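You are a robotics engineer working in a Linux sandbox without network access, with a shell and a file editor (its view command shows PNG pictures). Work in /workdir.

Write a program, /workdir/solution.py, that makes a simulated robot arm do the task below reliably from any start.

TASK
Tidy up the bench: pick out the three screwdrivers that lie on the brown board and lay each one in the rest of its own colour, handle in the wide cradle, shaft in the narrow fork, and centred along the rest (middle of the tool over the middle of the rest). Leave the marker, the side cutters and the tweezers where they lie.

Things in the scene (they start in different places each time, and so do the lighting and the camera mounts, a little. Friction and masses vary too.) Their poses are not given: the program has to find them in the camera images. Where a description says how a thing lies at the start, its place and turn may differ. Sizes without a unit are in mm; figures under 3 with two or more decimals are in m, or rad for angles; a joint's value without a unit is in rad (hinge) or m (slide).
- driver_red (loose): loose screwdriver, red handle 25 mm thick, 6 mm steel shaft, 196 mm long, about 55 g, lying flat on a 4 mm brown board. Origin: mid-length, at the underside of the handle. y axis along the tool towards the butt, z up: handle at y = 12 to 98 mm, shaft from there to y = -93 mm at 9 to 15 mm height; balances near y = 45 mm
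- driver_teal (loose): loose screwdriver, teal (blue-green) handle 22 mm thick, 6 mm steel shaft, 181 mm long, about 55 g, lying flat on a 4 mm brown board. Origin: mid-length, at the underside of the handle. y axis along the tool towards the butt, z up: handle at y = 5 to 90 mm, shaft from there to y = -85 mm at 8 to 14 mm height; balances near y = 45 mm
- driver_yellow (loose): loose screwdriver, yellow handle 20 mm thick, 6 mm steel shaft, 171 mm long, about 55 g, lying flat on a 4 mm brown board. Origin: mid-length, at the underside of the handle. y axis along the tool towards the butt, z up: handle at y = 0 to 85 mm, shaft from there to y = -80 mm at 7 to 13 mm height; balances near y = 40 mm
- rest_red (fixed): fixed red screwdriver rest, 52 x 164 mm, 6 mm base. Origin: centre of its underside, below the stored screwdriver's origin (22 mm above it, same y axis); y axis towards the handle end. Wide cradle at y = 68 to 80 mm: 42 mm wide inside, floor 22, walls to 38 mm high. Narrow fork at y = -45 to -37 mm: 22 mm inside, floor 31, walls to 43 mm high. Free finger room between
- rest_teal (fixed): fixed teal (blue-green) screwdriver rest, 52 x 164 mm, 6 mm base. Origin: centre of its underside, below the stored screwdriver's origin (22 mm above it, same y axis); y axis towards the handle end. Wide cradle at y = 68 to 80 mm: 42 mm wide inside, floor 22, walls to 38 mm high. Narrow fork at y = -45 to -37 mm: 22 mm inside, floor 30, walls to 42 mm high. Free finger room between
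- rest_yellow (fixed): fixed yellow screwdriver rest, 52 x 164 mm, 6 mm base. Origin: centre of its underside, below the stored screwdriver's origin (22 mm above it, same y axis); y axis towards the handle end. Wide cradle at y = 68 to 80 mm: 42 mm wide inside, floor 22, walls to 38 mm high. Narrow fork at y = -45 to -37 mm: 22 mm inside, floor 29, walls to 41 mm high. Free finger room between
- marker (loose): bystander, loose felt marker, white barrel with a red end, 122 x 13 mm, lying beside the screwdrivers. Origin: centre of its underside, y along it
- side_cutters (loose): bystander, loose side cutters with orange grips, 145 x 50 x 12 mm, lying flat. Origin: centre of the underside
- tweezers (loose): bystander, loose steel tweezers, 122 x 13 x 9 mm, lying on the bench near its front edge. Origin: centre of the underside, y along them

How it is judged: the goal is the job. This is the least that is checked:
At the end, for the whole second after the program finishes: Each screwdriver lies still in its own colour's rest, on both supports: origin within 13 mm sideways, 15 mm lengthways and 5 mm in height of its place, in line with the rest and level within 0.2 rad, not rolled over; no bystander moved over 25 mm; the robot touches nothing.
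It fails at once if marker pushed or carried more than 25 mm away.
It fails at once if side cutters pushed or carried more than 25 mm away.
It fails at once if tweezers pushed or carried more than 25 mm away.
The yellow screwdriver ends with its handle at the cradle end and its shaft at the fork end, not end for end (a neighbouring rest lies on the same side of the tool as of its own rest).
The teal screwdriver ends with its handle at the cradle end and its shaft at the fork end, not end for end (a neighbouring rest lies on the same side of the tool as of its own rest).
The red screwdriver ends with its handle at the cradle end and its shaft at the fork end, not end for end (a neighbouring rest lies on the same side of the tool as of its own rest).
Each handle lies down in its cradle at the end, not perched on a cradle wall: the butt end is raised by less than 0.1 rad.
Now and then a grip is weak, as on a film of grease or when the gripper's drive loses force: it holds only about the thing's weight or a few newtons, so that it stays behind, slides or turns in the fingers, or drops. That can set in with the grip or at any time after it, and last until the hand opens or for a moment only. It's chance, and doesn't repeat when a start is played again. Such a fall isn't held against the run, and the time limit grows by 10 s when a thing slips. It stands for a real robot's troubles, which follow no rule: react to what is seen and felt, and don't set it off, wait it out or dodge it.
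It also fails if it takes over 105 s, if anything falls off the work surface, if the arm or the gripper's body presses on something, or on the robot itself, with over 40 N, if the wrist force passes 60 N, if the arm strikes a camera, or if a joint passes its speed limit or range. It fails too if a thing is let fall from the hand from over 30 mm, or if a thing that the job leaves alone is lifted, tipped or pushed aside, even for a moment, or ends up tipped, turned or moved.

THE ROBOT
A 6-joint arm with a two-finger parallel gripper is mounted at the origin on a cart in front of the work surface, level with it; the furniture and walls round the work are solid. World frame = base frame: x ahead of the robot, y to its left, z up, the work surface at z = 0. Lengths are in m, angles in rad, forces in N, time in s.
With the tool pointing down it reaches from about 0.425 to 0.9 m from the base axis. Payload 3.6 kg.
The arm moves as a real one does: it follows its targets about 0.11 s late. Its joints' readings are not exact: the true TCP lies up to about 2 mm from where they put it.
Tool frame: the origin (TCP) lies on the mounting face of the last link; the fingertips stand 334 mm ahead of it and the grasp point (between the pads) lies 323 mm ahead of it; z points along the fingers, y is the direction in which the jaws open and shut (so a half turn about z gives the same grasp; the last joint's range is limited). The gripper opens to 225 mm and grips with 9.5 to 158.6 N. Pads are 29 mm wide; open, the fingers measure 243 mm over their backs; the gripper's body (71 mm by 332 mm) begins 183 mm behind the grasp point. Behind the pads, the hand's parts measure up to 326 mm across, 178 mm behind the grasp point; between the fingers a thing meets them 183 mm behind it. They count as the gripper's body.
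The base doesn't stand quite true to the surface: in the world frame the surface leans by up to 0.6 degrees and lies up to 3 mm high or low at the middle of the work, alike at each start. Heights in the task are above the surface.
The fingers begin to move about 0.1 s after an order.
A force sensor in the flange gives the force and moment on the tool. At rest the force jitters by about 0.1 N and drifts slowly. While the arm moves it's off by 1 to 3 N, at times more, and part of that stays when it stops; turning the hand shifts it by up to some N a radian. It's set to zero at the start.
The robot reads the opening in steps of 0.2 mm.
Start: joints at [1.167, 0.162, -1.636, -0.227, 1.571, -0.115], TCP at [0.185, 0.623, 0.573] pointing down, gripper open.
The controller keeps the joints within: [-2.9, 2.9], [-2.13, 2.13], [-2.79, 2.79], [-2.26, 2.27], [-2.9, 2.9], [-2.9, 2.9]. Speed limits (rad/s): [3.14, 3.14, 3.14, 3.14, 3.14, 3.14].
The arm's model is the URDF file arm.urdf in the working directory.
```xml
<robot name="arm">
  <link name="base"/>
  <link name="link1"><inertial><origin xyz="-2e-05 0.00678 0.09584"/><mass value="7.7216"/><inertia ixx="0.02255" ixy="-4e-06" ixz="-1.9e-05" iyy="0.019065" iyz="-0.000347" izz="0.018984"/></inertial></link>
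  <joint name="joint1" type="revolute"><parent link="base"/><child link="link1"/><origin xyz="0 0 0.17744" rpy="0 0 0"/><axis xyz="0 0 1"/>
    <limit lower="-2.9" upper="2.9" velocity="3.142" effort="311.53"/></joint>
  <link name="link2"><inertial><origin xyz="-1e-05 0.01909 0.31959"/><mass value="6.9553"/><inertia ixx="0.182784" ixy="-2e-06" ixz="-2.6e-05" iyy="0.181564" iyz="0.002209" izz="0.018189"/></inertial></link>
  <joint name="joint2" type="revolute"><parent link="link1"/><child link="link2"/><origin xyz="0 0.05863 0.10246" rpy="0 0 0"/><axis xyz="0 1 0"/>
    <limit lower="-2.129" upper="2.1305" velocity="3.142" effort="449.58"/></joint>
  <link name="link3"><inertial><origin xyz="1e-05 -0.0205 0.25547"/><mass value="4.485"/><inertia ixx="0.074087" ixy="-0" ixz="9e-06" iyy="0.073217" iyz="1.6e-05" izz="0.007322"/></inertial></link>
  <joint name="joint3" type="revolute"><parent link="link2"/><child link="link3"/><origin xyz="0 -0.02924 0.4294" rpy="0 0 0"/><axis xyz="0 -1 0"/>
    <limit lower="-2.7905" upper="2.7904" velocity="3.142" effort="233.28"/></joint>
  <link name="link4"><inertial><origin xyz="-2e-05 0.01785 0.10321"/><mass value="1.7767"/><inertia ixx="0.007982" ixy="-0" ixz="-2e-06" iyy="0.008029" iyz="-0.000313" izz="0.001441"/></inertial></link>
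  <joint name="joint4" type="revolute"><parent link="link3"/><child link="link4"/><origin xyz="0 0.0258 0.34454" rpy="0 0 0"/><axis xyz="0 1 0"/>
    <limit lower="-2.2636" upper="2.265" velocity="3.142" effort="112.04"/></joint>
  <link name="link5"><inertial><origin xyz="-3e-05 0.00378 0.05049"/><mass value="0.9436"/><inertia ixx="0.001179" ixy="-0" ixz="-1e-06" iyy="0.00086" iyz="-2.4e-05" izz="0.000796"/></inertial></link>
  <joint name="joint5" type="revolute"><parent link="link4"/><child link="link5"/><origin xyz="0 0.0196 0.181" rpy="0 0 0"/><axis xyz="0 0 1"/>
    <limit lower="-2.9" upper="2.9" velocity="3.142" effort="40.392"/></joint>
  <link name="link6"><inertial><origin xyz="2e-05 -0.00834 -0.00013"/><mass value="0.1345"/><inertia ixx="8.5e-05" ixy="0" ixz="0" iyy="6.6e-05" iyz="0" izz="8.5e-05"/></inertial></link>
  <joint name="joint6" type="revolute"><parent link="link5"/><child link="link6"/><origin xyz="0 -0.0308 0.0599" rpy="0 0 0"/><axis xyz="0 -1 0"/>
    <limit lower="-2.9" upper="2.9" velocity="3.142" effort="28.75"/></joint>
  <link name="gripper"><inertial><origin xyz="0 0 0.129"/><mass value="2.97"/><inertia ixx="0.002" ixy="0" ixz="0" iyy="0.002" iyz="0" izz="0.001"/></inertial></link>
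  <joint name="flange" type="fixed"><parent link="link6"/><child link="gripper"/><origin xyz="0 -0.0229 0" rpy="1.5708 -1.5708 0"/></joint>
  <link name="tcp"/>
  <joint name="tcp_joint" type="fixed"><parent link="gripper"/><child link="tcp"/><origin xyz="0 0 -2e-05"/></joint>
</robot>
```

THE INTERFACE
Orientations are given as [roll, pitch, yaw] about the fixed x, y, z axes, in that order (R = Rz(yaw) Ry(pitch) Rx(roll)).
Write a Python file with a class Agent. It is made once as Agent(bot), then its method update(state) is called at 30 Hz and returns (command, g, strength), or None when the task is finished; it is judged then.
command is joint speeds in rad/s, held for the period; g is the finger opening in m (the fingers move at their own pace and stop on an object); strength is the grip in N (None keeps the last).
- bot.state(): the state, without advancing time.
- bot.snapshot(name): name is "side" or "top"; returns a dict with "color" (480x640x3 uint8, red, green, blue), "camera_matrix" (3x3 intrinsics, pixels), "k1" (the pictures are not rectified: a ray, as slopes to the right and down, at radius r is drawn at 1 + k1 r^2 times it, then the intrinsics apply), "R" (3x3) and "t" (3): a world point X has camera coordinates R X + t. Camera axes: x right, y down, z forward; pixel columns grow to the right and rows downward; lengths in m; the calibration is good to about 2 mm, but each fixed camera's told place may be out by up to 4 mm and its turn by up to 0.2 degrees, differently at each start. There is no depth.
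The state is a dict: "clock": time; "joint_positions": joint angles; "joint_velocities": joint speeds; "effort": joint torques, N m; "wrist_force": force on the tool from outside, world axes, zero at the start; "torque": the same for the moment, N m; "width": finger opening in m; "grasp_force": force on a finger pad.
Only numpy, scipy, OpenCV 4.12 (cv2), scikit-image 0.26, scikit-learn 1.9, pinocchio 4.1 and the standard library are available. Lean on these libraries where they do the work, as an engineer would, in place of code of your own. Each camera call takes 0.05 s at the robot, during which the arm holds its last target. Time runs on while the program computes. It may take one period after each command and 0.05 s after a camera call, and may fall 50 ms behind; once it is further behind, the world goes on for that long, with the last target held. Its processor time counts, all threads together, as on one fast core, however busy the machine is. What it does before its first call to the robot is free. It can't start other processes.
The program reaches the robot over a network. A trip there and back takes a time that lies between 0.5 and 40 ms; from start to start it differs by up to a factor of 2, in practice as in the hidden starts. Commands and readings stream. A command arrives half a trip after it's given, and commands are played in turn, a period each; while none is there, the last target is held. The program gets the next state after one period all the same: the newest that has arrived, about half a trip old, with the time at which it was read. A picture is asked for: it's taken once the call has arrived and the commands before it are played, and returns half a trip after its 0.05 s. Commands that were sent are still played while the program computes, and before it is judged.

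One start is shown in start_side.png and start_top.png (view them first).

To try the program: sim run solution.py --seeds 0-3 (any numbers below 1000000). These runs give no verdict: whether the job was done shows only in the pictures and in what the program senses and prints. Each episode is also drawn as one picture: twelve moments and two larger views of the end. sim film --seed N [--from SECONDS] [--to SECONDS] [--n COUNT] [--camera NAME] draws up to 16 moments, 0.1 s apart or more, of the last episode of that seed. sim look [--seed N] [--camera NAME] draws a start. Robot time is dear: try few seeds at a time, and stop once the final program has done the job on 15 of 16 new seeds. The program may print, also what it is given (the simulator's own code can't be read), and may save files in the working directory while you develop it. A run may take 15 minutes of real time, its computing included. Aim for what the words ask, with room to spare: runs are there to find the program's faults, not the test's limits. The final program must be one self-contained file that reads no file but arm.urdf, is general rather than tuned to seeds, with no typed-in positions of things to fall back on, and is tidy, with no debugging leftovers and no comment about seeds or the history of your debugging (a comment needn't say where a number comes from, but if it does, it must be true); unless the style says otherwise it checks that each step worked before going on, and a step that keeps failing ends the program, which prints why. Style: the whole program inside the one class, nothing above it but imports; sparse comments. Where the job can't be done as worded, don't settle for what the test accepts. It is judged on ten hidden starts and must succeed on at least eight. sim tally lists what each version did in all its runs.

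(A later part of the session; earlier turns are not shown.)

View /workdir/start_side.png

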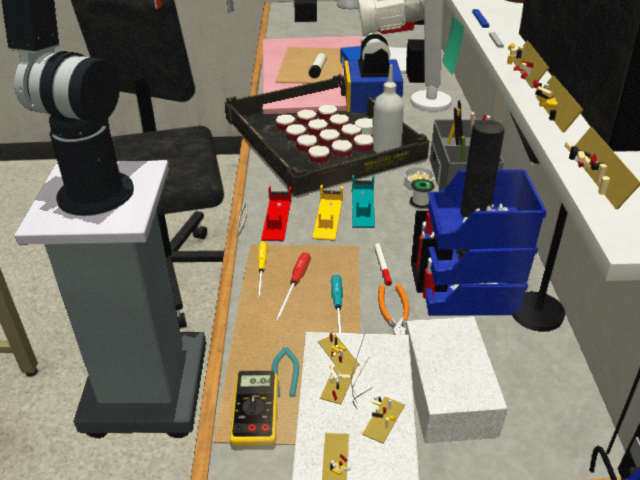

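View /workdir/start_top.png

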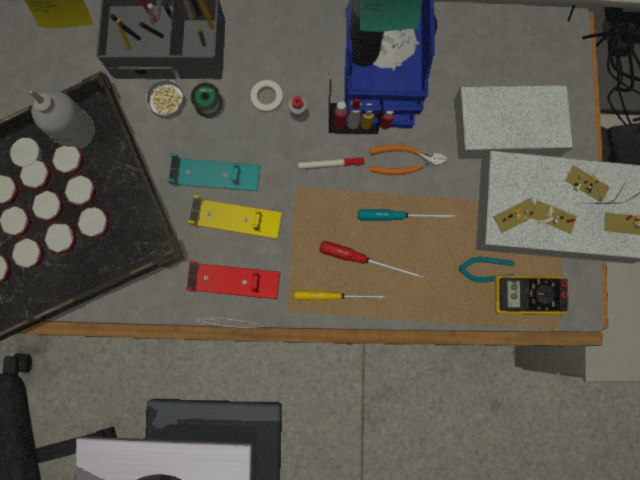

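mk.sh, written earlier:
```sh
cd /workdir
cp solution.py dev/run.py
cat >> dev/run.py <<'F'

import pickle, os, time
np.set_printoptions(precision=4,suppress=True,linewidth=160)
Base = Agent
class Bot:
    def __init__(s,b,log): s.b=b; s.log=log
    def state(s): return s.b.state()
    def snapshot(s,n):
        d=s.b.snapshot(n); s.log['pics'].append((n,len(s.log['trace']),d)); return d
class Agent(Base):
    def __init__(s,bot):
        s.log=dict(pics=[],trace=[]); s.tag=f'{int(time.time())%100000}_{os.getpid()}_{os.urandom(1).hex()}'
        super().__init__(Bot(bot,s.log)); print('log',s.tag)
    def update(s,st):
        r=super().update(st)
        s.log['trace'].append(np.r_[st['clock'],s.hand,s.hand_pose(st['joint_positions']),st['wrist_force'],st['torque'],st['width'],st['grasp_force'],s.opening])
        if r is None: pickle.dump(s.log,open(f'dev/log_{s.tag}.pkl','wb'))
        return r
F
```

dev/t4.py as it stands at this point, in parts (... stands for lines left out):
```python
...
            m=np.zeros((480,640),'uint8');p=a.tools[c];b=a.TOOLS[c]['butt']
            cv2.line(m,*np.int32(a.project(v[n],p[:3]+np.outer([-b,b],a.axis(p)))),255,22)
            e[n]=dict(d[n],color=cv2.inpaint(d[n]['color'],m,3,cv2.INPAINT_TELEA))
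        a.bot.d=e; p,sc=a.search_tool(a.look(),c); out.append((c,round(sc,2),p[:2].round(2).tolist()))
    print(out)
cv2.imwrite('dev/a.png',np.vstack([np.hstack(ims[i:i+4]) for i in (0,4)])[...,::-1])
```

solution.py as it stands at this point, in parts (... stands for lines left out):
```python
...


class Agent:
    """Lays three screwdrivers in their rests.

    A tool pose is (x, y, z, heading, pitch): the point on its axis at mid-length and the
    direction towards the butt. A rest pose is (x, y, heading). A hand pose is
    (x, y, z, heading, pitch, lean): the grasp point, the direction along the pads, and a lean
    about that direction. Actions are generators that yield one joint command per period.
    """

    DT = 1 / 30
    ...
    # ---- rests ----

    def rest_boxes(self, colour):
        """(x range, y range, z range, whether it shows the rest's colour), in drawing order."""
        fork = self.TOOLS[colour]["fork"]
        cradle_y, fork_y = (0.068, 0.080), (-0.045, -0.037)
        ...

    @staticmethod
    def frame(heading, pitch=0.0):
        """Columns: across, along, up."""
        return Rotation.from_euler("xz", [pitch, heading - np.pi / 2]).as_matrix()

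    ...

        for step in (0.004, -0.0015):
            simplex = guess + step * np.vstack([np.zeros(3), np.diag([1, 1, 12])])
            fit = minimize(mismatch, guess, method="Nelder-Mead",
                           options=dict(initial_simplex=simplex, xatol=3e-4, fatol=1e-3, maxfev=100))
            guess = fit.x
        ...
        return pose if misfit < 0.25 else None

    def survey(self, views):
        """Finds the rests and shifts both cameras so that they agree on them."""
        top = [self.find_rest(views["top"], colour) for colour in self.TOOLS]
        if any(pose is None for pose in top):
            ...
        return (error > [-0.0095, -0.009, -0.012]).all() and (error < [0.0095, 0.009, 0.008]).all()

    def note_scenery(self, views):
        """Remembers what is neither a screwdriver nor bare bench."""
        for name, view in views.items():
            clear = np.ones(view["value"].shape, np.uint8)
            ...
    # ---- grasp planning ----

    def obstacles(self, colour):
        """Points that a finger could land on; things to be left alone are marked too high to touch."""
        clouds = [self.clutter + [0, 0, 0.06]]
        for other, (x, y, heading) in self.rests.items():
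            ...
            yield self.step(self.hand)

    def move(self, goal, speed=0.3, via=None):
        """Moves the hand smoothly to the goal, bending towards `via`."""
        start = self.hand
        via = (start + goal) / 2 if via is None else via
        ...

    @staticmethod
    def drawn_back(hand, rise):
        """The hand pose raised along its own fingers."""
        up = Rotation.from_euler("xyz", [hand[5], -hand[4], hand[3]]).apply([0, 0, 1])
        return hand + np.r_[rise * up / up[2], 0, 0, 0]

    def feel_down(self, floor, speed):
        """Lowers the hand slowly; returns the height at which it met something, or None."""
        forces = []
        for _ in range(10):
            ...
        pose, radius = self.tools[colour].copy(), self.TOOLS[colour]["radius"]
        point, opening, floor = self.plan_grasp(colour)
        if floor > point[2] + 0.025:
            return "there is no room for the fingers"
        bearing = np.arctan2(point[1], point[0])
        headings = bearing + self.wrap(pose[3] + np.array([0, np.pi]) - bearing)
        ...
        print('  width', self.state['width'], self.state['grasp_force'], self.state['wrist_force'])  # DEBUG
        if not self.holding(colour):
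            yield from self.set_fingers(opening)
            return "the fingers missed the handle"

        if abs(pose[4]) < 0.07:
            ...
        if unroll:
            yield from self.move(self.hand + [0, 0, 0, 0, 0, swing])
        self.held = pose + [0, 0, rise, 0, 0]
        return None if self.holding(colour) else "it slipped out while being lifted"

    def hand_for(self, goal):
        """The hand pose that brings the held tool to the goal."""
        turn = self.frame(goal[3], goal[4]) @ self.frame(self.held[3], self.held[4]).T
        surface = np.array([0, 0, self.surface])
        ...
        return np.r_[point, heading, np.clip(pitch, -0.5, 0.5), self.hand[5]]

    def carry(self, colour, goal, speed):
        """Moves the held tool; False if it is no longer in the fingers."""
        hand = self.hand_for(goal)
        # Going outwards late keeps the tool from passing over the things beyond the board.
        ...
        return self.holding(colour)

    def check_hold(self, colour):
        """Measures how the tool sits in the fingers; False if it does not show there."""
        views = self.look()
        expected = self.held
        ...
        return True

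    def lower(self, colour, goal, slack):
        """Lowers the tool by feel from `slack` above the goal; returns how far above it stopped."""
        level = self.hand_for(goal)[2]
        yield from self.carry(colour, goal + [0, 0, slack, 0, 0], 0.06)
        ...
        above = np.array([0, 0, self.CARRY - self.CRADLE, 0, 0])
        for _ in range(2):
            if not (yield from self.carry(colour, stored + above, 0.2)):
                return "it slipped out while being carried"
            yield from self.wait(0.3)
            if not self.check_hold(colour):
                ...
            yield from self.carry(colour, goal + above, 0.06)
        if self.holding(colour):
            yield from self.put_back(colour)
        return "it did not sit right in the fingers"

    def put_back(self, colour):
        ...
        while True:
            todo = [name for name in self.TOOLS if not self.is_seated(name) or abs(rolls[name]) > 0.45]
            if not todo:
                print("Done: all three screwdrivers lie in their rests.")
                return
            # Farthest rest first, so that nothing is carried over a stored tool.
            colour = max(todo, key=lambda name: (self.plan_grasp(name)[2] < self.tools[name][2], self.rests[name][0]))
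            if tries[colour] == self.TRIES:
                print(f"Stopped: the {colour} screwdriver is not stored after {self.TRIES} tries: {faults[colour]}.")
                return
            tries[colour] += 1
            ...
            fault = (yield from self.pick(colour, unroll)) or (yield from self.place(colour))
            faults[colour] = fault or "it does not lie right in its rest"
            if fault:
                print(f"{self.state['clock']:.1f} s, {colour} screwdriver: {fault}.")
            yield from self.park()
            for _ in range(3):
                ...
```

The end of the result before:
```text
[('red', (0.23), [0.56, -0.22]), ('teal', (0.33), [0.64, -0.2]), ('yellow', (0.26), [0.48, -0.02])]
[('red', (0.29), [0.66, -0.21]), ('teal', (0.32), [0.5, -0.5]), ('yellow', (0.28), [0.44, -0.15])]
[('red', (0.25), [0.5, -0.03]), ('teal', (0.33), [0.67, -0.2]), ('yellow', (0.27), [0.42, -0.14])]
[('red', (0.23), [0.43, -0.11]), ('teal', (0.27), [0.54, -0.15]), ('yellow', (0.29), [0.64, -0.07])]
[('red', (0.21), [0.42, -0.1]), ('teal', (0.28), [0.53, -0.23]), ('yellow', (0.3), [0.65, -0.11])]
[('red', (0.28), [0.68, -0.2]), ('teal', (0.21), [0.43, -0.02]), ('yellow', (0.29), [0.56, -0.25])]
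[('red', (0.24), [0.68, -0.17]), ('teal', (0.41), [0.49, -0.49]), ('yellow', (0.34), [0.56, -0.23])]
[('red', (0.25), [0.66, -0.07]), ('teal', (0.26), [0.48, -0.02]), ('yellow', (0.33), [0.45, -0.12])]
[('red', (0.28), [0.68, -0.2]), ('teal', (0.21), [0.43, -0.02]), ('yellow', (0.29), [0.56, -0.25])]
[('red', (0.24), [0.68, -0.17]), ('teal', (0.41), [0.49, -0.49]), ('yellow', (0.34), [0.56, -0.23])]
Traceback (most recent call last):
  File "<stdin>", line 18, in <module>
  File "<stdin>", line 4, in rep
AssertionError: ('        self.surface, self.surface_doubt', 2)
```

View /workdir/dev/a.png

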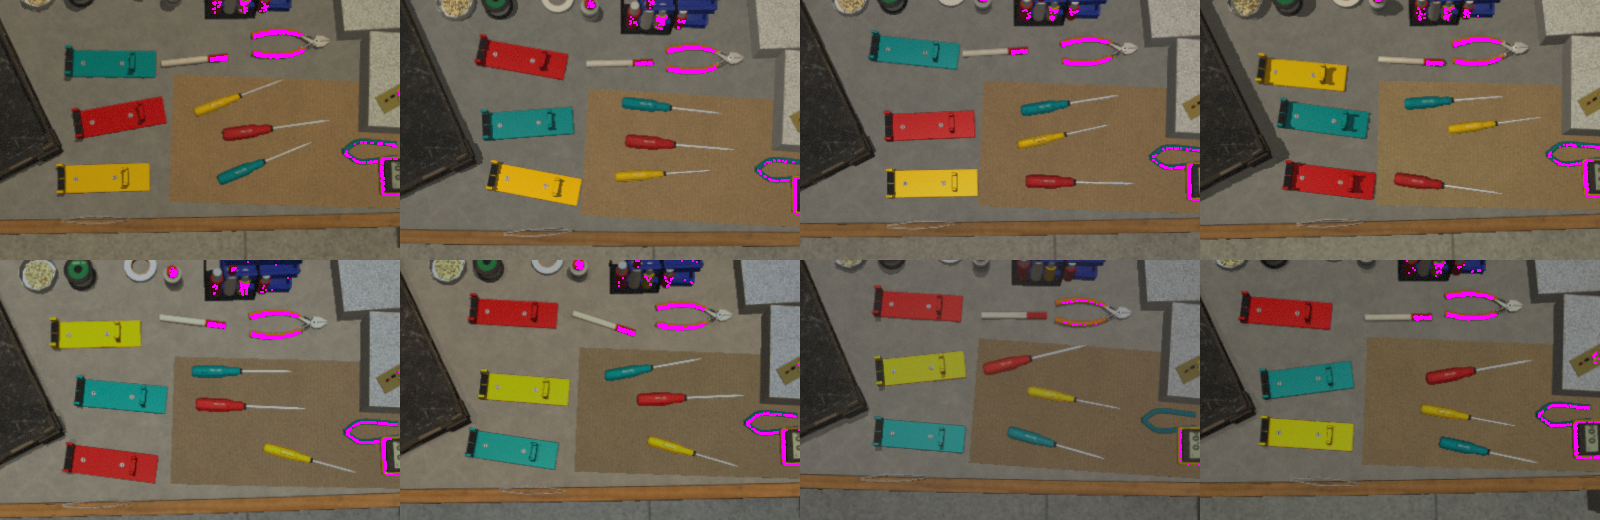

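```bash
cd /workdir; cat > solution.py <<'E'
import itertools

import cv2
import numpy as np
import pinocchio as pin
from scipy.optimize import differential_evolution, minimize
from scipy.spatial.transform import Rotation


class Agent:
    """Lays three screwdrivers in their rests.

    A tool pose is (x, y, z, heading, pitch): the point on its axis at mid-length and the
    direction towards the butt. A rest pose is (x, y, heading). A hand pose is
    (x, y, z, heading, pitch, lean): the grasp point, the direction along the pads, and a lean
    about that direction. Actions are generators that yield one joint command per period.
    """

    DT = 1 / 30
    CAMERAS = ("top", "side")
    TOOLS = {
        "red": dict(radius=0.0125, neck=0.012, butt=0.098, grip=0.044, fork=0.031),
        "teal": dict(radius=0.011, neck=0.005, butt=0.090, grip=0.044, fork=0.030),
        "yellow": dict(radius=0.010, neck=0.000, butt=0.085, grip=0.040, fork=0.029),
    }
    BOARD = 0.004
    CRADLE = 0.022
    REACH = 0.323
    TIP = 0.011
    PAD = 0.029
    FINGER = 0.009
    HALF_BODY = (0.166, 0.036)
    STRENGTH = 20.0
    CARRY = 0.060
    PARK = (0.50, 0.10, 0.14)
    TURNING_LEANS = (0.58, -0.36)
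    TRIES = 6

    def __init__(self, bot):
        cv2.setNumThreads(1)
        self.bot = bot
        self.model = pin.buildModelFromUrdf("arm.urdf")
        self.data = self.model.createData()
        self.tcp = self.model.getFrameId("tcp")
        self.camera_shift = {name: np.zeros(3) for name in self.CAMERAS}
        self.scenery = dict.fromkeys(itertools.product(self.CAMERAS, self.TOOLS), 0)
        self.rests, self.tools, self.homes = {}, {}, {}
        self.clutter = self.bins = self.held = self.middle = None
        self.surface, self.surface_doubt = 0.0, 0.007
        self.state = bot.state()
        self.joints = np.array(self.state["joint_positions"])
        self.hand = self.hand_pose(self.joints)
        self.opening = self.state["width"]
        self.steps = self.job()

    def update(self, state):
        self.state = state
        try:
            speeds = next(self.steps, None)
        except RuntimeError as reason:
            print(f"Stopped: {reason}.")
            return None
        return None if speeds is None else (speeds, self.opening, self.STRENGTH)

    # ---- the job ----

    def job(self):
        self.note_scenery((yield from self.find_tools()))
        self.homes = {colour: np.r_[pose[:2], self.BOARD + self.TOOLS[colour]["radius"], pose[3], 0]
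                      for colour, pose in self.tools.items()}
        yield from self.park()

        faults = {colour: [] for colour in self.TOOLS}
        rolled = set()
        while todo := [name for name in self.TOOLS if name in rolled or not self.is_seated(name, name)]:
            colour = max(todo, key=self.urgency)
            if len(faults[colour]) == self.TRIES:
                raise RuntimeError(f"the {colour} screwdriver keeps failing: {faults[colour][-1]}")
            fault = yield from self.store(colour, colour in rolled)
            yield from self.park()
            views = yield from self.find_tools()
            rolled = {name for name in self.TOOLS if not self.label_up(views["top"], name)}
            if colour in rolled:
                fault = fault or "it is rolled over"
            if not self.is_seated(colour, colour):
                fault = fault or "it does not lie right in its own rest"
            if fault:
                faults[colour].append(fault)
                print(f"{self.state['clock']:.1f} s, {colour} screwdriver: {fault}.")
        print("Done: all three screwdrivers lie in their rests.")

    def find_tools(self):
        """Updates the tools' poses, and the first time the rests too; returns the pictures."""
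        for _ in range(3):
            views = self.look()
            missing = ["rests"]
            if self.rests or self.survey(views):
                found = {colour: self.locate(views, colour) for colour in self.TOOLS}
                missing = [f"{colour} screwdriver" for colour, pose in found.items() if pose is None]
            if not missing:
                self.tools = found
                return views
            yield from self.wait(0.5)
        raise RuntimeError(f"the cameras do not show the {missing[0]}")

    def urgency(self, colour):
        """Tools that the fingers can get at come first; the middle rest is kept free the longest."""
        return self.plan_grasp(colour)[2] < self.tools[colour][2], colour != self.middle, self.rests[colour][0]

    def store(self, colour, rolled):
        """One move towards storing a tool. A rolled one gets quarter turns in the middle rest."""
        rest = self.middle if rolled else colour
        if rolled and any(self.is_seated(other, rest) for other in self.TOOLS if other != colour):
            raise RuntimeError(f"the {colour} screwdriver is rolled over and there is no room to turn it")
        leans = self.TURNING_LEANS if rolled and self.is_seated(colour, rest) else (0, 0)
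        return (yield from self.pick(colour, leans[0])) or (yield from self.place(colour, rest, leans[1]))

    # ---- pick and place ----

    def pick(self, colour, outward_lean):
        """Grips the handle and lifts it; returns what went wrong, or None."""
        pose, radius = self.tools[colour].copy(), self.TOOLS[colour]["radius"]
        point, opening, floor = self.plan_grasp(colour)
        if floor > point[2] + 0.025:
            return "there is no room for the fingers"
        shoulder = self.shoulder_angle(point)
        headings = shoulder + self.wrap(pose[3] + np.array([0, np.pi]) - shoulder)
        heading = min(headings[np.abs(headings - shoulder) < 2.75], key=lambda h: abs(h - self.hand[3]))
        lean = outward_lean * np.sign(heading) or self.lean_from_bins(point, heading)

        flat = point[2] - radius < 0.013
        depth = self.TIP * np.cos(lean) + (opening / 2 + self.FINGER) * abs(np.sin(lean))
        level = (self.BOARD + depth if flat else point[2]) + self.surface
        start = max(level, floor + depth + self.surface) + self.surface_doubt
        grasp = np.r_[point[:2], level, heading, 0, lean]
        self.opening = opening
        yield from self.move(self.drawn_back(grasp, max(0.085 - level, 0.05)))
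        yield from self.move(self.drawn_back(grasp, start - level), 0.1)
        touch = yield from self.feel_down(level - 0.010 if flat else level, 0.004)
        print('  pick', colour, point, opening, floor, 'lean', lean, 'touch', touch and touch - level, self.state['clock'])  # DEBUG
        if touch is not None:
            if flat and self.surface_doubt > 0.004 and abs(touch - level) < 0.008:
                self.surface, self.surface_doubt = touch - level, 0.004
            # Joint friction swallows a short retreat, so lift clear and come down again.
            yield from self.move(self.at_height(touch + 0.009), 0.08)
            yield from self.move(self.at_height(touch + 0.001), 0.03)
            yield from self.wait(0.1)
        yield from self.set_fingers(0)
        print('  width', self.state['width'], self.state['grasp_force'], self.state['wrist_force'])  # DEBUG
        if not self.holding(colour):
            yield from self.set_fingers(opening)
            return "the fingers missed the handle"

        if abs(pose[4]) < 0.07:
            pose[4] = 0
            if flat:
                pose[2] = self.BOARD + radius
        rise = max(self.CARRY + radius - pose[2] + 0.1 * abs(pose[4]), 0.03)
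        yield from self.move(self.at_height(self.hand[2] + rise), 0.09)
        self.held = pose + [0, 0, rise, 0, 0]
        return None if self.holding(colour) else "it slipped out while being lifted"

    def place(self, colour, rest, outward_lean):
        """Lays the held tool in a rest; returns what went wrong, or None."""
        seat = self.seated_pose(colour, rest)
        # A handle set down on its edge tips over towards the lean.
        seat[0] -= 0.012 * outward_lean
        above = np.array([0, 0, self.CARRY - self.CRADLE, 0, 0])
        for _ in range(2):
            if not (yield from self.carry(colour, seat + above, 0.2, outward_lean)):
                return "it slipped out while being carried"
            yield from self.wait(0.3)
            if not self.check_hold(colour):
                break
            hand = self.hand_for(seat)
            near_cradle = (hand[:3] - seat[:3]) @ self.axis(seat) - 0.047 + 0.015 * abs(hand[4])
            if near_cradle > 0.006:
                break
            goal = seat - np.r_[max(near_cradle, 0) * self.axis(seat), 0, 0]
            if abs(hand[4] - self.hand[4]) > 0.05 or np.linalg.norm((hand - self.hand)[:2]) > 0.005:
                yield from self.carry(colour, goal + above, 0.06)
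            if (yield from self.lower(colour, goal, 0.018)) < 0.008:
                yield from self.release(colour)
                return None
            yield from self.carry(colour, goal + above, 0.06)
        if not self.holding(colour):
            return "it slipped out over the rest"
        yield from self.put_back(colour)
        return "it did not sit right in the fingers"

    def put_back(self, colour):
        home = self.homes[colour]
        lean = self.lean_from_bins(home[:3] + self.TOOLS[colour]["grip"] * self.axis(home), home[3])
        if (yield from self.carry(colour, np.r_[home[:2], self.held[2], home[3], 0], 0.2, lean)):
            yield from self.lower(colour, home, 0.045)
            yield from self.release(colour)

    def holding(self, colour):
        return 0.7 < self.state["width"] / (2 * self.TOOLS[colour]["radius"]) < 1.5

    def hand_for(self, goal):
        """The hand pose that brings the held tool to the goal."""
        turn = self.frame(goal[3], goal[4]) @ self.frame(self.held[3], self.held[4]).T
        surface = np.array([0, 0, self.surface])
        point = goal[:3] + turn @ (self.hand[:3] - surface - self.held[:3]) + surface
        shoulder = self.shoulder_angle(point)
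        heading = shoulder + self.wrap(self.hand[3] + goal[3] - self.held[3] - shoulder)
        pitch = self.hand[4] + np.sign(np.cos(self.hand[3] - self.held[3])) * (goal[4] - self.held[4])
        return np.r_[point, heading, np.clip(pitch, -0.5, 0.5), self.hand[5]]

    def carry(self, colour, goal, speed, outward_lean=None):
        """Moves the held tool; False if it is no longer in the fingers."""
        hand = self.hand_for(goal)
        if outward_lean is not None:
            hand[5] = outward_lean * np.sign(hand[3])
        via = (self.hand + hand) / 2
        if abs(hand[1] - self.hand[1]) > 0.1:
            # Line up early, but keep from passing over the things beyond the board.
            via[0] = min(self.rests[self.middle][0], hand[0])
        yield from self.move(hand, speed, via)
        self.held = goal.copy()
        return self.holding(colour)

    def check_hold(self, colour):
        """Measures how the tool sits in the fingers; False if it does not show there."""
        views = self.look()
        expected = self.held
        pose, score = self.fit_tool(views, colour, expected, [0.008, 0.010, 0.008, 0.06, 0.12])
        print('  held', pose - expected, round(score, 2), self.state['width'], self.state['clock'])  # DEBUG
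        if score < 0.55:
            wide = self.fit_tool(views, colour, expected, [0.010, 0.030, 0.030, 0.10, 0.6])
            print('  wide', wide[0] - expected, round(wide[1], 2))  # DEBUG
            if wide[1] > score + 0.05:
                pose, score = wide
        if score < 0.33:
            return False
        if abs(pose[4] - expected[4]) < 0.08 and abs(pose[2] - expected[2]) < 0.005:
            pose[[2, 4]] = expected[[2, 4]]
        self.held = pose
        return True

    def lower(self, colour, goal, slack):
        """Lowers the tool by feel from `slack` above the goal; returns how far above it stopped."""
        level = self.hand_for(goal)[2]
        yield from self.carry(colour, goal + [0, 0, slack, 0, 0], 0.06)
        touch = yield from self.feel_down(level - 0.007, 0.010)
        self.held[2] = goal[2] + self.hand[2] - level
        print('  lower', touch and touch - level, self.state['width'], self.state['clock'])  # DEBUG
        return 0 if touch is None else touch - level

    def release(self, colour):
        yield from self.set_fingers(max(self.state["width"], 2 * self.TOOLS[colour]["radius"]) + 0.018)
        self.tools[colour] = self.held

    def park(self):
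        yield from self.move(self.drawn_back(self.hand, max(0.09 - self.hand[2], 0)), 0.12)
        self.opening = 0.05
        yield from self.move(np.r_[self.PARK, np.clip(self.hand[3], -2, 2), 0, 0])
        yield from self.wait(0.2)

    # ---- grasp planning ----

    def plan_grasp(self, colour):
        """Grasp point, opening, and the height of what lies under the fingers there."""
        tool, pose = self.TOOLS[colour], self.tools[colour]
        obstacles = self.obstacles(colour)
        options = []
        for slide, gap in itertools.product((0, -0.006, -0.012, -0.02, 0.008, 0.016, 0.028), (0.011, 0.007)):
            point = pose[:3] + (tool["grip"] + slide) * self.axis(pose)
            local = np.abs((obstacles - point) @ self.frame(pose[3]))[:, :2]
            under = (local < [tool["radius"] + gap + self.FINGER + 0.003, self.PAD / 2 + 0.004]).all(1)
            floor = obstacles[under, 2].max(initial=0)
            blocked = max(0, floor - (point[2] - 0.004))
            options.append((100 * blocked + abs(slide) - gap, point, 2 * (tool["radius"] + gap), floor))
        return min(options, key=lambda option: option[0])[1:]

    def obstacles(self, colour):
        """Points that a finger could land on; things to be left alone are marked too high to touch."""
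        clouds = [self.clutter + [0, 0, 0.06]]
        for other, (x, y, heading) in self.rests.items():
            for xs, ys, zs, _ in self.rest_boxes(other):
                grid = [np.linspace(low, high, int((high - low) / 0.004) + 2) for low, high in (xs, ys)]
                local = np.array(list(itertools.product(*grid, zs[1:])))
                clouds.append(local @ self.frame(heading).T + [x, y, 0])
            if other != colour:
                tool, pose = self.TOOLS[other], self.tools[other]
                lengths = np.arange(-tool["butt"], tool["butt"], 0.004)
                radii = np.where(lengths > tool["neck"], tool["radius"], 0.003)
                local = np.vstack([np.c_[side * radii, lengths, radii] for side in (-1, 0, 1)])
                clouds.append(local @ self.frame(pose[3], pose[4]).T + pose[:3])
        return np.vstack(clouds)

    def lean_from_bins(self, point, heading):
        """The lean that keeps the hand's wide body off the tall blue bins."""
        across, along, _ = ((self.bins - point) @ self.frame(heading)).T
        across = across[np.abs(along) < self.HALF_BODY[1] + 0.025]
        if not len(across):
            return 0.0
        nearest = across[np.argmin(np.abs(across))]
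        return -np.sign(nearest) * np.clip((self.HALF_BODY[0] + 0.006 - abs(nearest)) / 0.19, 0, 0.25)

    # ---- arm ----

    def move(self, goal, speed=0.3, via=None):
        """Moves the hand smoothly to the goal, bending towards `via`."""
        start = self.hand
        via = (start + goal) / 2 if via is None else via
        length = np.linalg.norm((via - start)[:3]) + np.linalg.norm((goal - via)[:3])
        turn = max(np.abs(goal - start)[3:] * [1, 2, 2])
        seconds = max(length / speed, np.sqrt(length / speed), turn / 0.9, 0.2)
        for t in np.linspace(0, 1, int(seconds / self.DT) + 2)[1:]:
            s = t**3 * (10 - 15 * t + 6 * t**2)
            yield self.step((1 - s) ** 2 * start + 2 * s * (1 - s) * via + s**2 * goal)

    def wait(self, seconds):
        for _ in range(round(seconds / self.DT)):
            yield self.step(self.hand)

    def feel_down(self, floor, speed):
        """Lowers the hand slowly; returns the height at which it met something, or None."""
        forces = []
        for _ in range(10):
            yield self.step(self.hand)
            forces.append(self.state["wrist_force"][2])
        overrun = 0
        while overrun < 6:
            if self.state["wrist_force"][2] - np.mean(forces[-3:]) > 2.5:
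                height = self.hand_pose(self.state["joint_positions"])[2]
                yield self.step(self.at_height(height))
                return height
            overrun += self.hand[2] <= floor
            yield self.step(self.at_height(max(floor, self.hand[2] - speed * self.DT)))
        return None

    def set_fingers(self, opening):
        self.opening = opening
        widths = []
        while len(widths) < 10 or (np.ptp(widths[-4:]) > 0.0003 and len(widths) < 90):
            yield self.step(self.hand)
            widths.append(self.state["width"])

    def step(self, hand):
        goal = self.solve(hand)
        low, high = self.model.lowerPositionLimit + 0.02, self.model.upperPositionLimit - 0.02
        if (goal < low).any() or (goal > high).any():
            raise RuntimeError("the move is out of the arm's reach")
        speeds = (goal - self.joints) / self.DT
        speeds /= max(1, np.abs(speeds).max() / 2.2)
        self.joints = self.joints + speeds * self.DT
        self.hand = np.array(hand)
        return speeds

    def solve(self, hand):
        turn = Rotation.from_euler("xyz", [np.pi + hand[5], -hand[4], hand[3]]).as_matrix()
        goal = pin.SE3(turn, hand[:3] - self.REACH * turn[:, 2])
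        joints = self.joints
        for _ in range(20):
            pin.framesForwardKinematics(self.model, self.data, joints)
            error = pin.log6(self.data.oMf[self.tcp].actInv(goal)).vector
            if np.abs(error).max() < 1e-5:
                break
            jacobian = pin.computeFrameJacobian(self.model, self.data, joints, self.tcp)
            joints = joints + np.clip(np.linalg.lstsq(jacobian, error, rcond=1e-4)[0], -0.3, 0.3)
        return joints

    def hand_pose(self, joints):
        pin.framesForwardKinematics(self.model, self.data, np.asarray(joints))
        tcp = self.data.oMf[self.tcp]
        roll, pitch, yaw = Rotation.from_matrix(tcp.rotation).as_euler("xyz")
        return np.r_[tcp.act(np.array([0, 0, self.REACH])), yaw, -pitch, self.wrap(roll - np.pi)]

    def at_height(self, z):
        return np.r_[self.hand[:2], z, self.hand[3:]]

    @staticmethod
    def drawn_back(hand, rise):
        """The hand pose raised along its own fingers."""
        up = Rotation.from_euler("xyz", [hand[5], -hand[4], hand[3]]).apply([0, 0, 1])
        return hand + np.r_[rise * up / up[2], 0, 0, 0]

    @staticmethod
    def shoulder_angle(point):
        """The first joint's angle over a point, which is the middle of the hand's range of headings."""
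        return np.arctan2(point[1], point[0]) - np.arcsin(0.075 / np.hypot(point[0], point[1]))

    # ---- geometry ----

    @staticmethod
    def wrap(angle):
        return (angle + np.pi) % (2 * np.pi) - np.pi

    @staticmethod
    def frame(heading, pitch=0.0):
        """Columns: across, along, up."""
        return Rotation.from_euler("xz", [pitch, heading - np.pi / 2]).as_matrix()

    @staticmethod
    def axis(pose):
        heading, pitch = pose[..., 3], pose[..., 4]
        return np.stack([np.cos(heading) * np.cos(pitch), np.sin(heading) * np.cos(pitch), np.sin(pitch)], -1)

    def seated_pose(self, colour, rest):
        x, y, heading = self.rests[rest]
        return np.array([x, y, self.CRADLE + self.TOOLS[colour]["radius"], heading, 0])

    def is_seated(self, colour, rest):
        """Checks the tool's offsets (across, along, up) at the fork and at the cradle."""
        pose, goal = self.tools[colour], self.seated_pose(colour, rest)
        offsets = pose[:3] - goal[:3] + np.outer([-0.041, 0.074], self.axis(pose) - self.axis(goal))
        offsets = offsets @ self.frame(goal[3])
        return (offsets > [-0.010, -0.009, -0.012]).all() and (offsets < [0.010, 0.009, 0.008]).all()

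    # ---- pictures ----

    def look(self):
        views = {}
        for name in self.CAMERAS:
            view = dict(self.bot.snapshot(name), name=name)
            r, g, b = cv2.split(np.float32(view["color"]))
            value = np.maximum(np.maximum(r, g), b)
            scale, typical = value + 10, np.median(value)
            view["red"] = np.clip(((r - np.maximum(g, b)) / scale - 0.30) / 0.25, 0, 1)
            view["yellow"] = np.clip(((np.minimum(r, g) - b) / scale - 0.38) / 0.25, 0, 1)
            view["teal"] = np.clip(((np.minimum(g, b) - r) / scale - 0.08) / 0.35, 0, 1)
            view["blue"] = (b - np.maximum(r, g)) / scale > 0.3
            view["value"] = value / typical
            view["white"] = np.minimum(np.minimum(r, g), b) / typical
            self.shift_camera(view, self.camera_shift[name])
            views[name] = view
        return views

    @staticmethod
    def shift_camera(view, shift):
        view["t"] = view["t"] - view["R"] @ shift
        view["eye"] = -view["R"].T @ view["t"]

    @staticmethod
    def project(view, points):
        local = points @ view["R"].T + view["t"]
        slope = local[..., :2] / local[..., 2:]
        slope = slope * (1 + view["k1"] * (slope**2).sum(-1, keepdims=True))
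        K = view["camera_matrix"]
        return slope * [K[0, 0], K[1, 1]] + K[:2, 2]

    @staticmethod
    def unproject(view, mask, z):
        """The mask's pixels as points on the level plane at height z."""
        pixels = np.float64(np.argwhere(mask)[:, None, ::-1])
        if not len(pixels):
            return np.empty((0, 3))
        slope = cv2.undistortPoints(pixels.copy(), view["camera_matrix"], np.array([view["k1"], 0, 0, 0]))[:, 0]
        rays = np.c_[slope, np.ones(len(slope))] @ view["R"]
        return view["eye"] + rays * (z - view["eye"][2]) / rays[:, 2:]

    @staticmethod
    def sample(image, pixels):
        return cv2.remap(image, np.float32(pixels), None, cv2.INTER_LINEAR)

    def note_scenery(self, views):
        """Remembers what is neither a screwdriver nor bare bench."""
        clear = {}
        for name, view in views.items():
            clear[name] = np.ones(view["value"].shape, np.uint8)
            for colour, pose in self.tools.items():
                butt = self.TOOLS[colour]["butt"]
                ends = self.project(view, pose[:3] + np.outer([-butt, butt], self.axis(pose)))
                cv2.line(clear[name], *np.int32(ends), 0, 22)
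            for colour in self.TOOLS:
                self.scenery[name, colour] = view[colour] * clear[name]

        top, kernel = views["top"], np.ones((3, 3), np.uint8)
        self.bins = self.unproject(top, cv2.erode(np.uint8(top["blue"]), kernel), 0.04)
        pale = top["color"].min(2) > 1.25 * cv2.medianBlur(top["color"].max(2), 41)
        vivid = (top["red"] > 0.3) | (top["teal"] > 0.6)
        clutter = self.unproject(top, cv2.morphologyEx((pale | vivid) * clear["top"], cv2.MORPH_OPEN, kernel), 0.013)
        for x, y, heading in self.rests.values():
            local = (clutter - [x, y, 0]) @ self.frame(heading)
            clutter = clutter[(np.abs(local[:, :2]) > [0.038, 0.094]).any(1)]
        self.clutter = clutter

    # ---- finding the rests ----

    def survey(self, views):
        """Finds the rests and shifts both cameras so that they agree on them."""
        top = [self.find_rest(views["top"], colour) for colour in self.TOOLS]
        if any(pose is None for pose in top):
            return False
        top = np.array(top)
        side = np.array([self.fit_rest(views["side"], colour, pose)[0] for colour, pose in zip(self.TOOLS, top)])
        gap = np.r_[np.median(side - top, axis=0)[:2], 0]
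        side_weight = np.array([0.5, 0.25, 0])
        self.camera_shift = {"top": side_weight * gap, "side": (side_weight - 1) * gap}
        for name, view in views.items():
            self.shift_camera(view, self.camera_shift[name])
        self.rests = dict(zip(self.TOOLS, top + self.camera_shift["top"]))
        self.middle = sorted(self.rests, key=lambda colour: self.rests[colour][0])[1]
        return True

    def find_rest(self, view, colour):
        _, labels, stats, _ = cv2.connectedComponentsWithStats(np.uint8(view[colour] > 0.5))
        fits = []
        for label in np.flatnonzero(stats[1:, cv2.CC_STAT_AREA] > 800) + 1:
            points = self.unproject(view, labels == label, 0.006)[:, :2]
            centre, size, angle = cv2.minAreaRect(np.float32(points))
            if abs(max(size) - 0.164) < 0.03 and abs(min(size) - 0.052) < 0.02:
                heading = np.radians(angle) + (size[1] > size[0]) * np.pi / 2
                fits += [self.fit_rest(view, colour, np.r_[centre, heading + turn]) for turn in (0, -np.pi)]
        pose, misfit = min(fits, key=lambda fit: fit[1], default=(None, 1))
        return pose if misfit < 0.3 else None

    def fit_rest(self, view, colour, guess):
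        """Fits the rest's drawn silhouette to its colour in the picture."""
        boxes = self.rest_boxes(colour)
        corners = np.array([list(itertools.product(*box[:3])) for box in boxes])

        def outline(pose):
            return self.project(view, corners @ self.frame(pose[2]).T + [pose[0], pose[1], 0])

        pixels = outline(guess).reshape(-1, 2)
        low = np.maximum(pixels.min(0).astype(int) - 10, 0)
        high = pixels.max(0).astype(int) + 10
        seen = view[colour][low[1]:high[1], low[0]:high[0]]
        fine = 4

        def mismatch(pose):
            canvas = np.zeros(np.multiply(seen.shape, fine), np.uint8)
            for box, points in zip(boxes, outline(pose)):
                points = np.int32(((points - low + 0.5) * fine - 0.5) * 16)
                cv2.fillConvexPoly(canvas, cv2.convexHull(points), 255 * box[3], shift=4)
            drawn = cv2.resize(canvas, seen.shape[::-1], interpolation=cv2.INTER_AREA) / np.float32(255)
            return float(((drawn - seen) ** 2).sum() / drawn.sum())

        for step in (0.004, -0.0015):
            simplex = guess + step * np.vstack([np.zeros(3), np.diag([1, 1, 12])])
            fit = minimize(mismatch, guess, method="Nelder-Mead",
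                           options=dict(initial_simplex=simplex, xatol=3e-4, fatol=1e-3, maxfev=100))
            guess = fit.x
        return fit.x, fit.fun

    def rest_boxes(self, colour):
        """(x range, y range, z range, whether it shows the rest's colour), in drawing order."""
        fork = self.TOOLS[colour]["fork"]
        cradle_y, fork_y = (0.068, 0.080), (-0.045, -0.037)
        return [
            ((-0.026, 0.026), (-0.082, 0.082), (0, 0.006), 1),
            ((-0.026, 0.026), cradle_y, (0, 0.019), 1),
            ((-0.021, 0.021), cradle_y, (0.019, self.CRADLE), 0),
            ((-0.026, -0.021), cradle_y, (0, 0.038), 1),
            ((0.021, 0.026), cradle_y, (0, 0.038), 1),
            ((-0.011, 0.011), fork_y, (0, fork), 1),
            ((-0.015, -0.011), fork_y, (0, fork + 0.012), 1),
            ((0.011, 0.015), fork_y, (0, fork + 0.012), 1),
        ]

    # ---- finding the screwdrivers ----

    def locate(self, views, colour):
        fit = (None, 0)
        if colour in self.tools:
            fit = self.fit_tool(views, colour, self.tools[colour], [0.012, 0.012, 0.012, 0.08, 0.2])
        if fit[1] < 0.7:
            fit = max(fit, *self.search_tool(views, colour), key=lambda found: found[1])
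        print('  see', colour, fit[0], round(fit[1], 2), '' if fit[0] is None or fit[0][1] < -.22 else ((fit[0] - self.seated_pose(colour, colour)) * 1000).round(1))  # DEBUG
        return fit[0] if fit[1] > 0.42 else None

    def search_tool(self, views, colour):
        """Tries a handle at every patch of the colour, in every direction, and fits the best few."""
        top, tool = views["top"], self.TOOLS[colour]
        solid = cv2.erode(np.uint8(cv2.blur(top[colour], (3, 3)) > 0.5), np.ones((3, 3), np.uint8))
        solid[::2] = solid[:, ::2] = 0
        centres = self.unproject(top, solid, 0.022)
        centres = centres[np.abs(np.hypot(centres[:, 0], centres[:, 1]) - 0.62) < 0.28]
        if not len(centres):
            return [(None, 0)]
        poses, scores = [], []
        for heading in np.linspace(-np.pi, np.pi, 90, endpoint=False):
            batch = np.c_[centres, np.tile([heading, 0], (len(centres), 1))]
            batch[:, :3] -= (tool["neck"] + tool["butt"]) / 2 * self.axis(batch)
            poses.append(batch)
            scores.append(self.likeness(top, colour, batch))
        poses, scores = np.vstack(poses), np.concatenate(scores)
        fits = []
        for _ in range(3):
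            guess = poses[np.argmax(scores)]
            fits.append(self.fit_tool(views, colour, guess, [0.012, 0.012, 0.022, 0.08, 0.35]))
            near = np.linalg.norm(poses[:, :2] - guess[:2], axis=1) < 0.02
            scores[near & (np.cos(poses[:, 3] - guess[3]) > 0.95)] = -1
        return fits

    def fit_tool(self, views, colour, guess, spread):
        fit = differential_evolution(
            lambda poses: -np.mean([self.likeness(view, colour, poses.T) for view in views.values()], 0),
            np.c_[guess - spread, guess + spread], x0=guess, popsize=16, maxiter=40, tol=0.002,
            recombination=0.9, polish=False, vectorized=True, updating="deferred", rng=0)
        return fit.x, -fit.fun

    def likeness(self, view, colour, poses):
        """How well coloured handle, dark collar and bright shaft show at each pose, at best 1."""
        tool = self.TOOLS[colour]
        radius, neck, butt = tool["radius"], tool["neck"], tool["butt"]
        along = self.axis(poses)
        sight = poses[:, :3] - view["eye"]
        sight /= np.linalg.norm(sight, axis=1, keepdims=True)
        across = np.cross(along, sight)
        sine = np.linalg.norm(across, axis=1) + 1e-9
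        across /= sine[:, None]

        def read(image, lengths, offsets, slide=0):
            length, offset = (a.ravel()[:, None] for a in np.meshgrid(lengths, offsets, indexing="ij"))
            origins = poses[:, :3] + np.reshape(slide, (-1, 1)) * along
            points = origins[:, None] + length * along[:, None] + offset * across[:, None]
            return self.sample(image, self.project(view, points)).reshape(len(poses), len(lengths), -1)

        paint = view[colour] - 0.5 * self.scenery[view["name"], colour]
        body = np.linspace(neck + 0.030, butt - 0.006, 6)
        inside = read(paint, body, [-radius + 0.003, 0, radius - 0.003]).mean((1, 2))
        beside = read(paint, body, [-radius - 0.003, radius + 0.003]).mean((1, 2))
        # Seen at a slant, the rounded butt's outline lies beyond the end of the axis.
        slant = np.minimum(np.abs((along * sight).sum(1)) / sine, 2)
        end = read(paint, butt + np.array([-0.003, 0.003]), [-0.002, 0.002], 0.6 * radius * slant).mean(2)
        throat = read(paint, neck + np.array([0.010, 0.020]), [-0.003, 0.003]).mean((1, 2))
        handle = 0.65 * (inside - 0.7 * beside) + 0.15 * throat + 0.2 * (end[:, 0] - end[:, 1])

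        shade = read(view["value"], neck + np.array([-0.004, 0.002, 0.008]), [-0.002, 0.002]).mean(2)
        collar = np.clip(1.2 * (1 - shade[:, 1] / (np.minimum(shade[:, 0], shade[:, 2]) + 0.01)), 0, 1)

        tip = np.array([0.008, 0.005, -0.001, -0.004]) - butt
        steel = read(view["white"], np.r_[np.linspace(neck - 0.008, 0.015 - butt, 9), tip], [-0.005, 0, 0.005])
        rise = steel[..., 1] - np.maximum(steel[..., 0], steel[..., 2])
        ridge = np.tanh(3.5 * np.maximum(rise, 0) / (steel[..., 1] + 0.2))
        shaft = (ridge[:, :-2].sum(1) - ridge[:, -2:].sum(1)) / 11
        return 0.4 * handle + 0.15 * collar + 0.45 * shaft

    def label_up(self, view, colour):
        """Whether the pale label on top of the handle shows; it does not once the tool has rolled over."""
        tool, pose = self.TOOLS[colour], self.tools[colour]
        across, along, up = self.frame(pose[3], pose[4]).T
        angles = np.linspace(-0.6, 0.6, 13)
        normals = np.outer(np.sin(angles), across) + np.outer(np.cos(angles), up)
        lengths = tool["butt"] + np.r_[np.linspace(-0.050, -0.034, 9), np.linspace(-0.022, -0.010, 9)]
        pixels = self.project(view, pose[:3] + 0.95 * tool["radius"] * normals[:, None] + np.outer(lengths, along))
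        paleness = self.sample(view["white"], pixels) / (self.sample(view["value"], pixels) + 0.01)
        contrast = paleness[:, :9].mean(1) - paleness[:, 9:].mean(1)
        print('  label', colour, angles[np.argmax(contrast)].round(2), contrast.max().round(2))  # DEBUG
        return contrast.max() > 0.07
E
sed -i 's/p,sc=a.search_tool(a.look(),c)/p,sc=max(a.search_tool(a.look(),c),key=lambda f:f[1])/' dev/t4.py; cd dev; OMP_NUM_THREADS=1 python t4.py | sed 's/np.float..//g' | tail -3; cd ..
bash dev/mk.sh; cat >> dev/run.py <<'E'
    n=0
    def store(s,c,rolled):
        s.n+=1
        if s.n==1: return (yield from s.pick(c,0)) or (yield from s.place(c,s.middle,0))
        if s.n==2: print('INJECT roll'); return (yield from super().store(c,True))
        return (yield from super().store(c,rolled))
E
sim run dev/run.py --seeds 8 | grep -v 'see .* -0\.[34]'
```

View /workdir/dev/a.png

```text
[('red', (0.28), [0.65, -0.21]), ('teal', (0.27), [0.48, -0.02]), ('yellow', (0.32), [0.45, -0.12])]
[('red', (0.28), [0.68, -0.2]), ('teal', (0.23), [0.46, -0.03]), ('yellow', (0.21), [0.53, -0.05])]
[('red', (0.34), [0.66, -0.22]), ('teal', (0.41), [0.49, -0.49]), ('yellow', (0.25), [0.55, -0.12])]
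seed 8: stopped at 21.93 s: the arm or the gripper's body pressed on something with over 40 N (arm wrist2 on wall_shelf_c0) (21.93 s, 2.65 s of it while the program computed)
  peaks (forces smoothed over 0.04 s; joint_speed as a share of its limit): {'wrist_N': 53.86, 'joint_speed': 0.54}
  printed:
    log 20731_1728_5c
      pick teal [ 0.4217 -0.3689  0.0179] 0.044 0.0 lean -0.0 touch -0.0020683214798717237 10.3583
      width 0.02112 19.988047778606415 [ 1.6185 -0.9535  3.0273]
      held [ 0.0012 -0.0001  0.002   0.0061  0.0269] 0.71 0.02112 14.6583
      lower None 0.02112 18.4417
      see teal [ 0.5797 -0.1322  0.0302  1.4758  0.0411] 0.9 [-93.2 -23.   -2.8 -50.1  41.1]
      label red 0.0 0.18
      label teal 0.1 0.44
      label yellow 0.0 0.23
    20.8 s, teal screwdriver: it does not lie right in its own rest.
    INJECT roll
seed 8 drawn, picture: /workdir/pics/film_18_8.png
1 run
```

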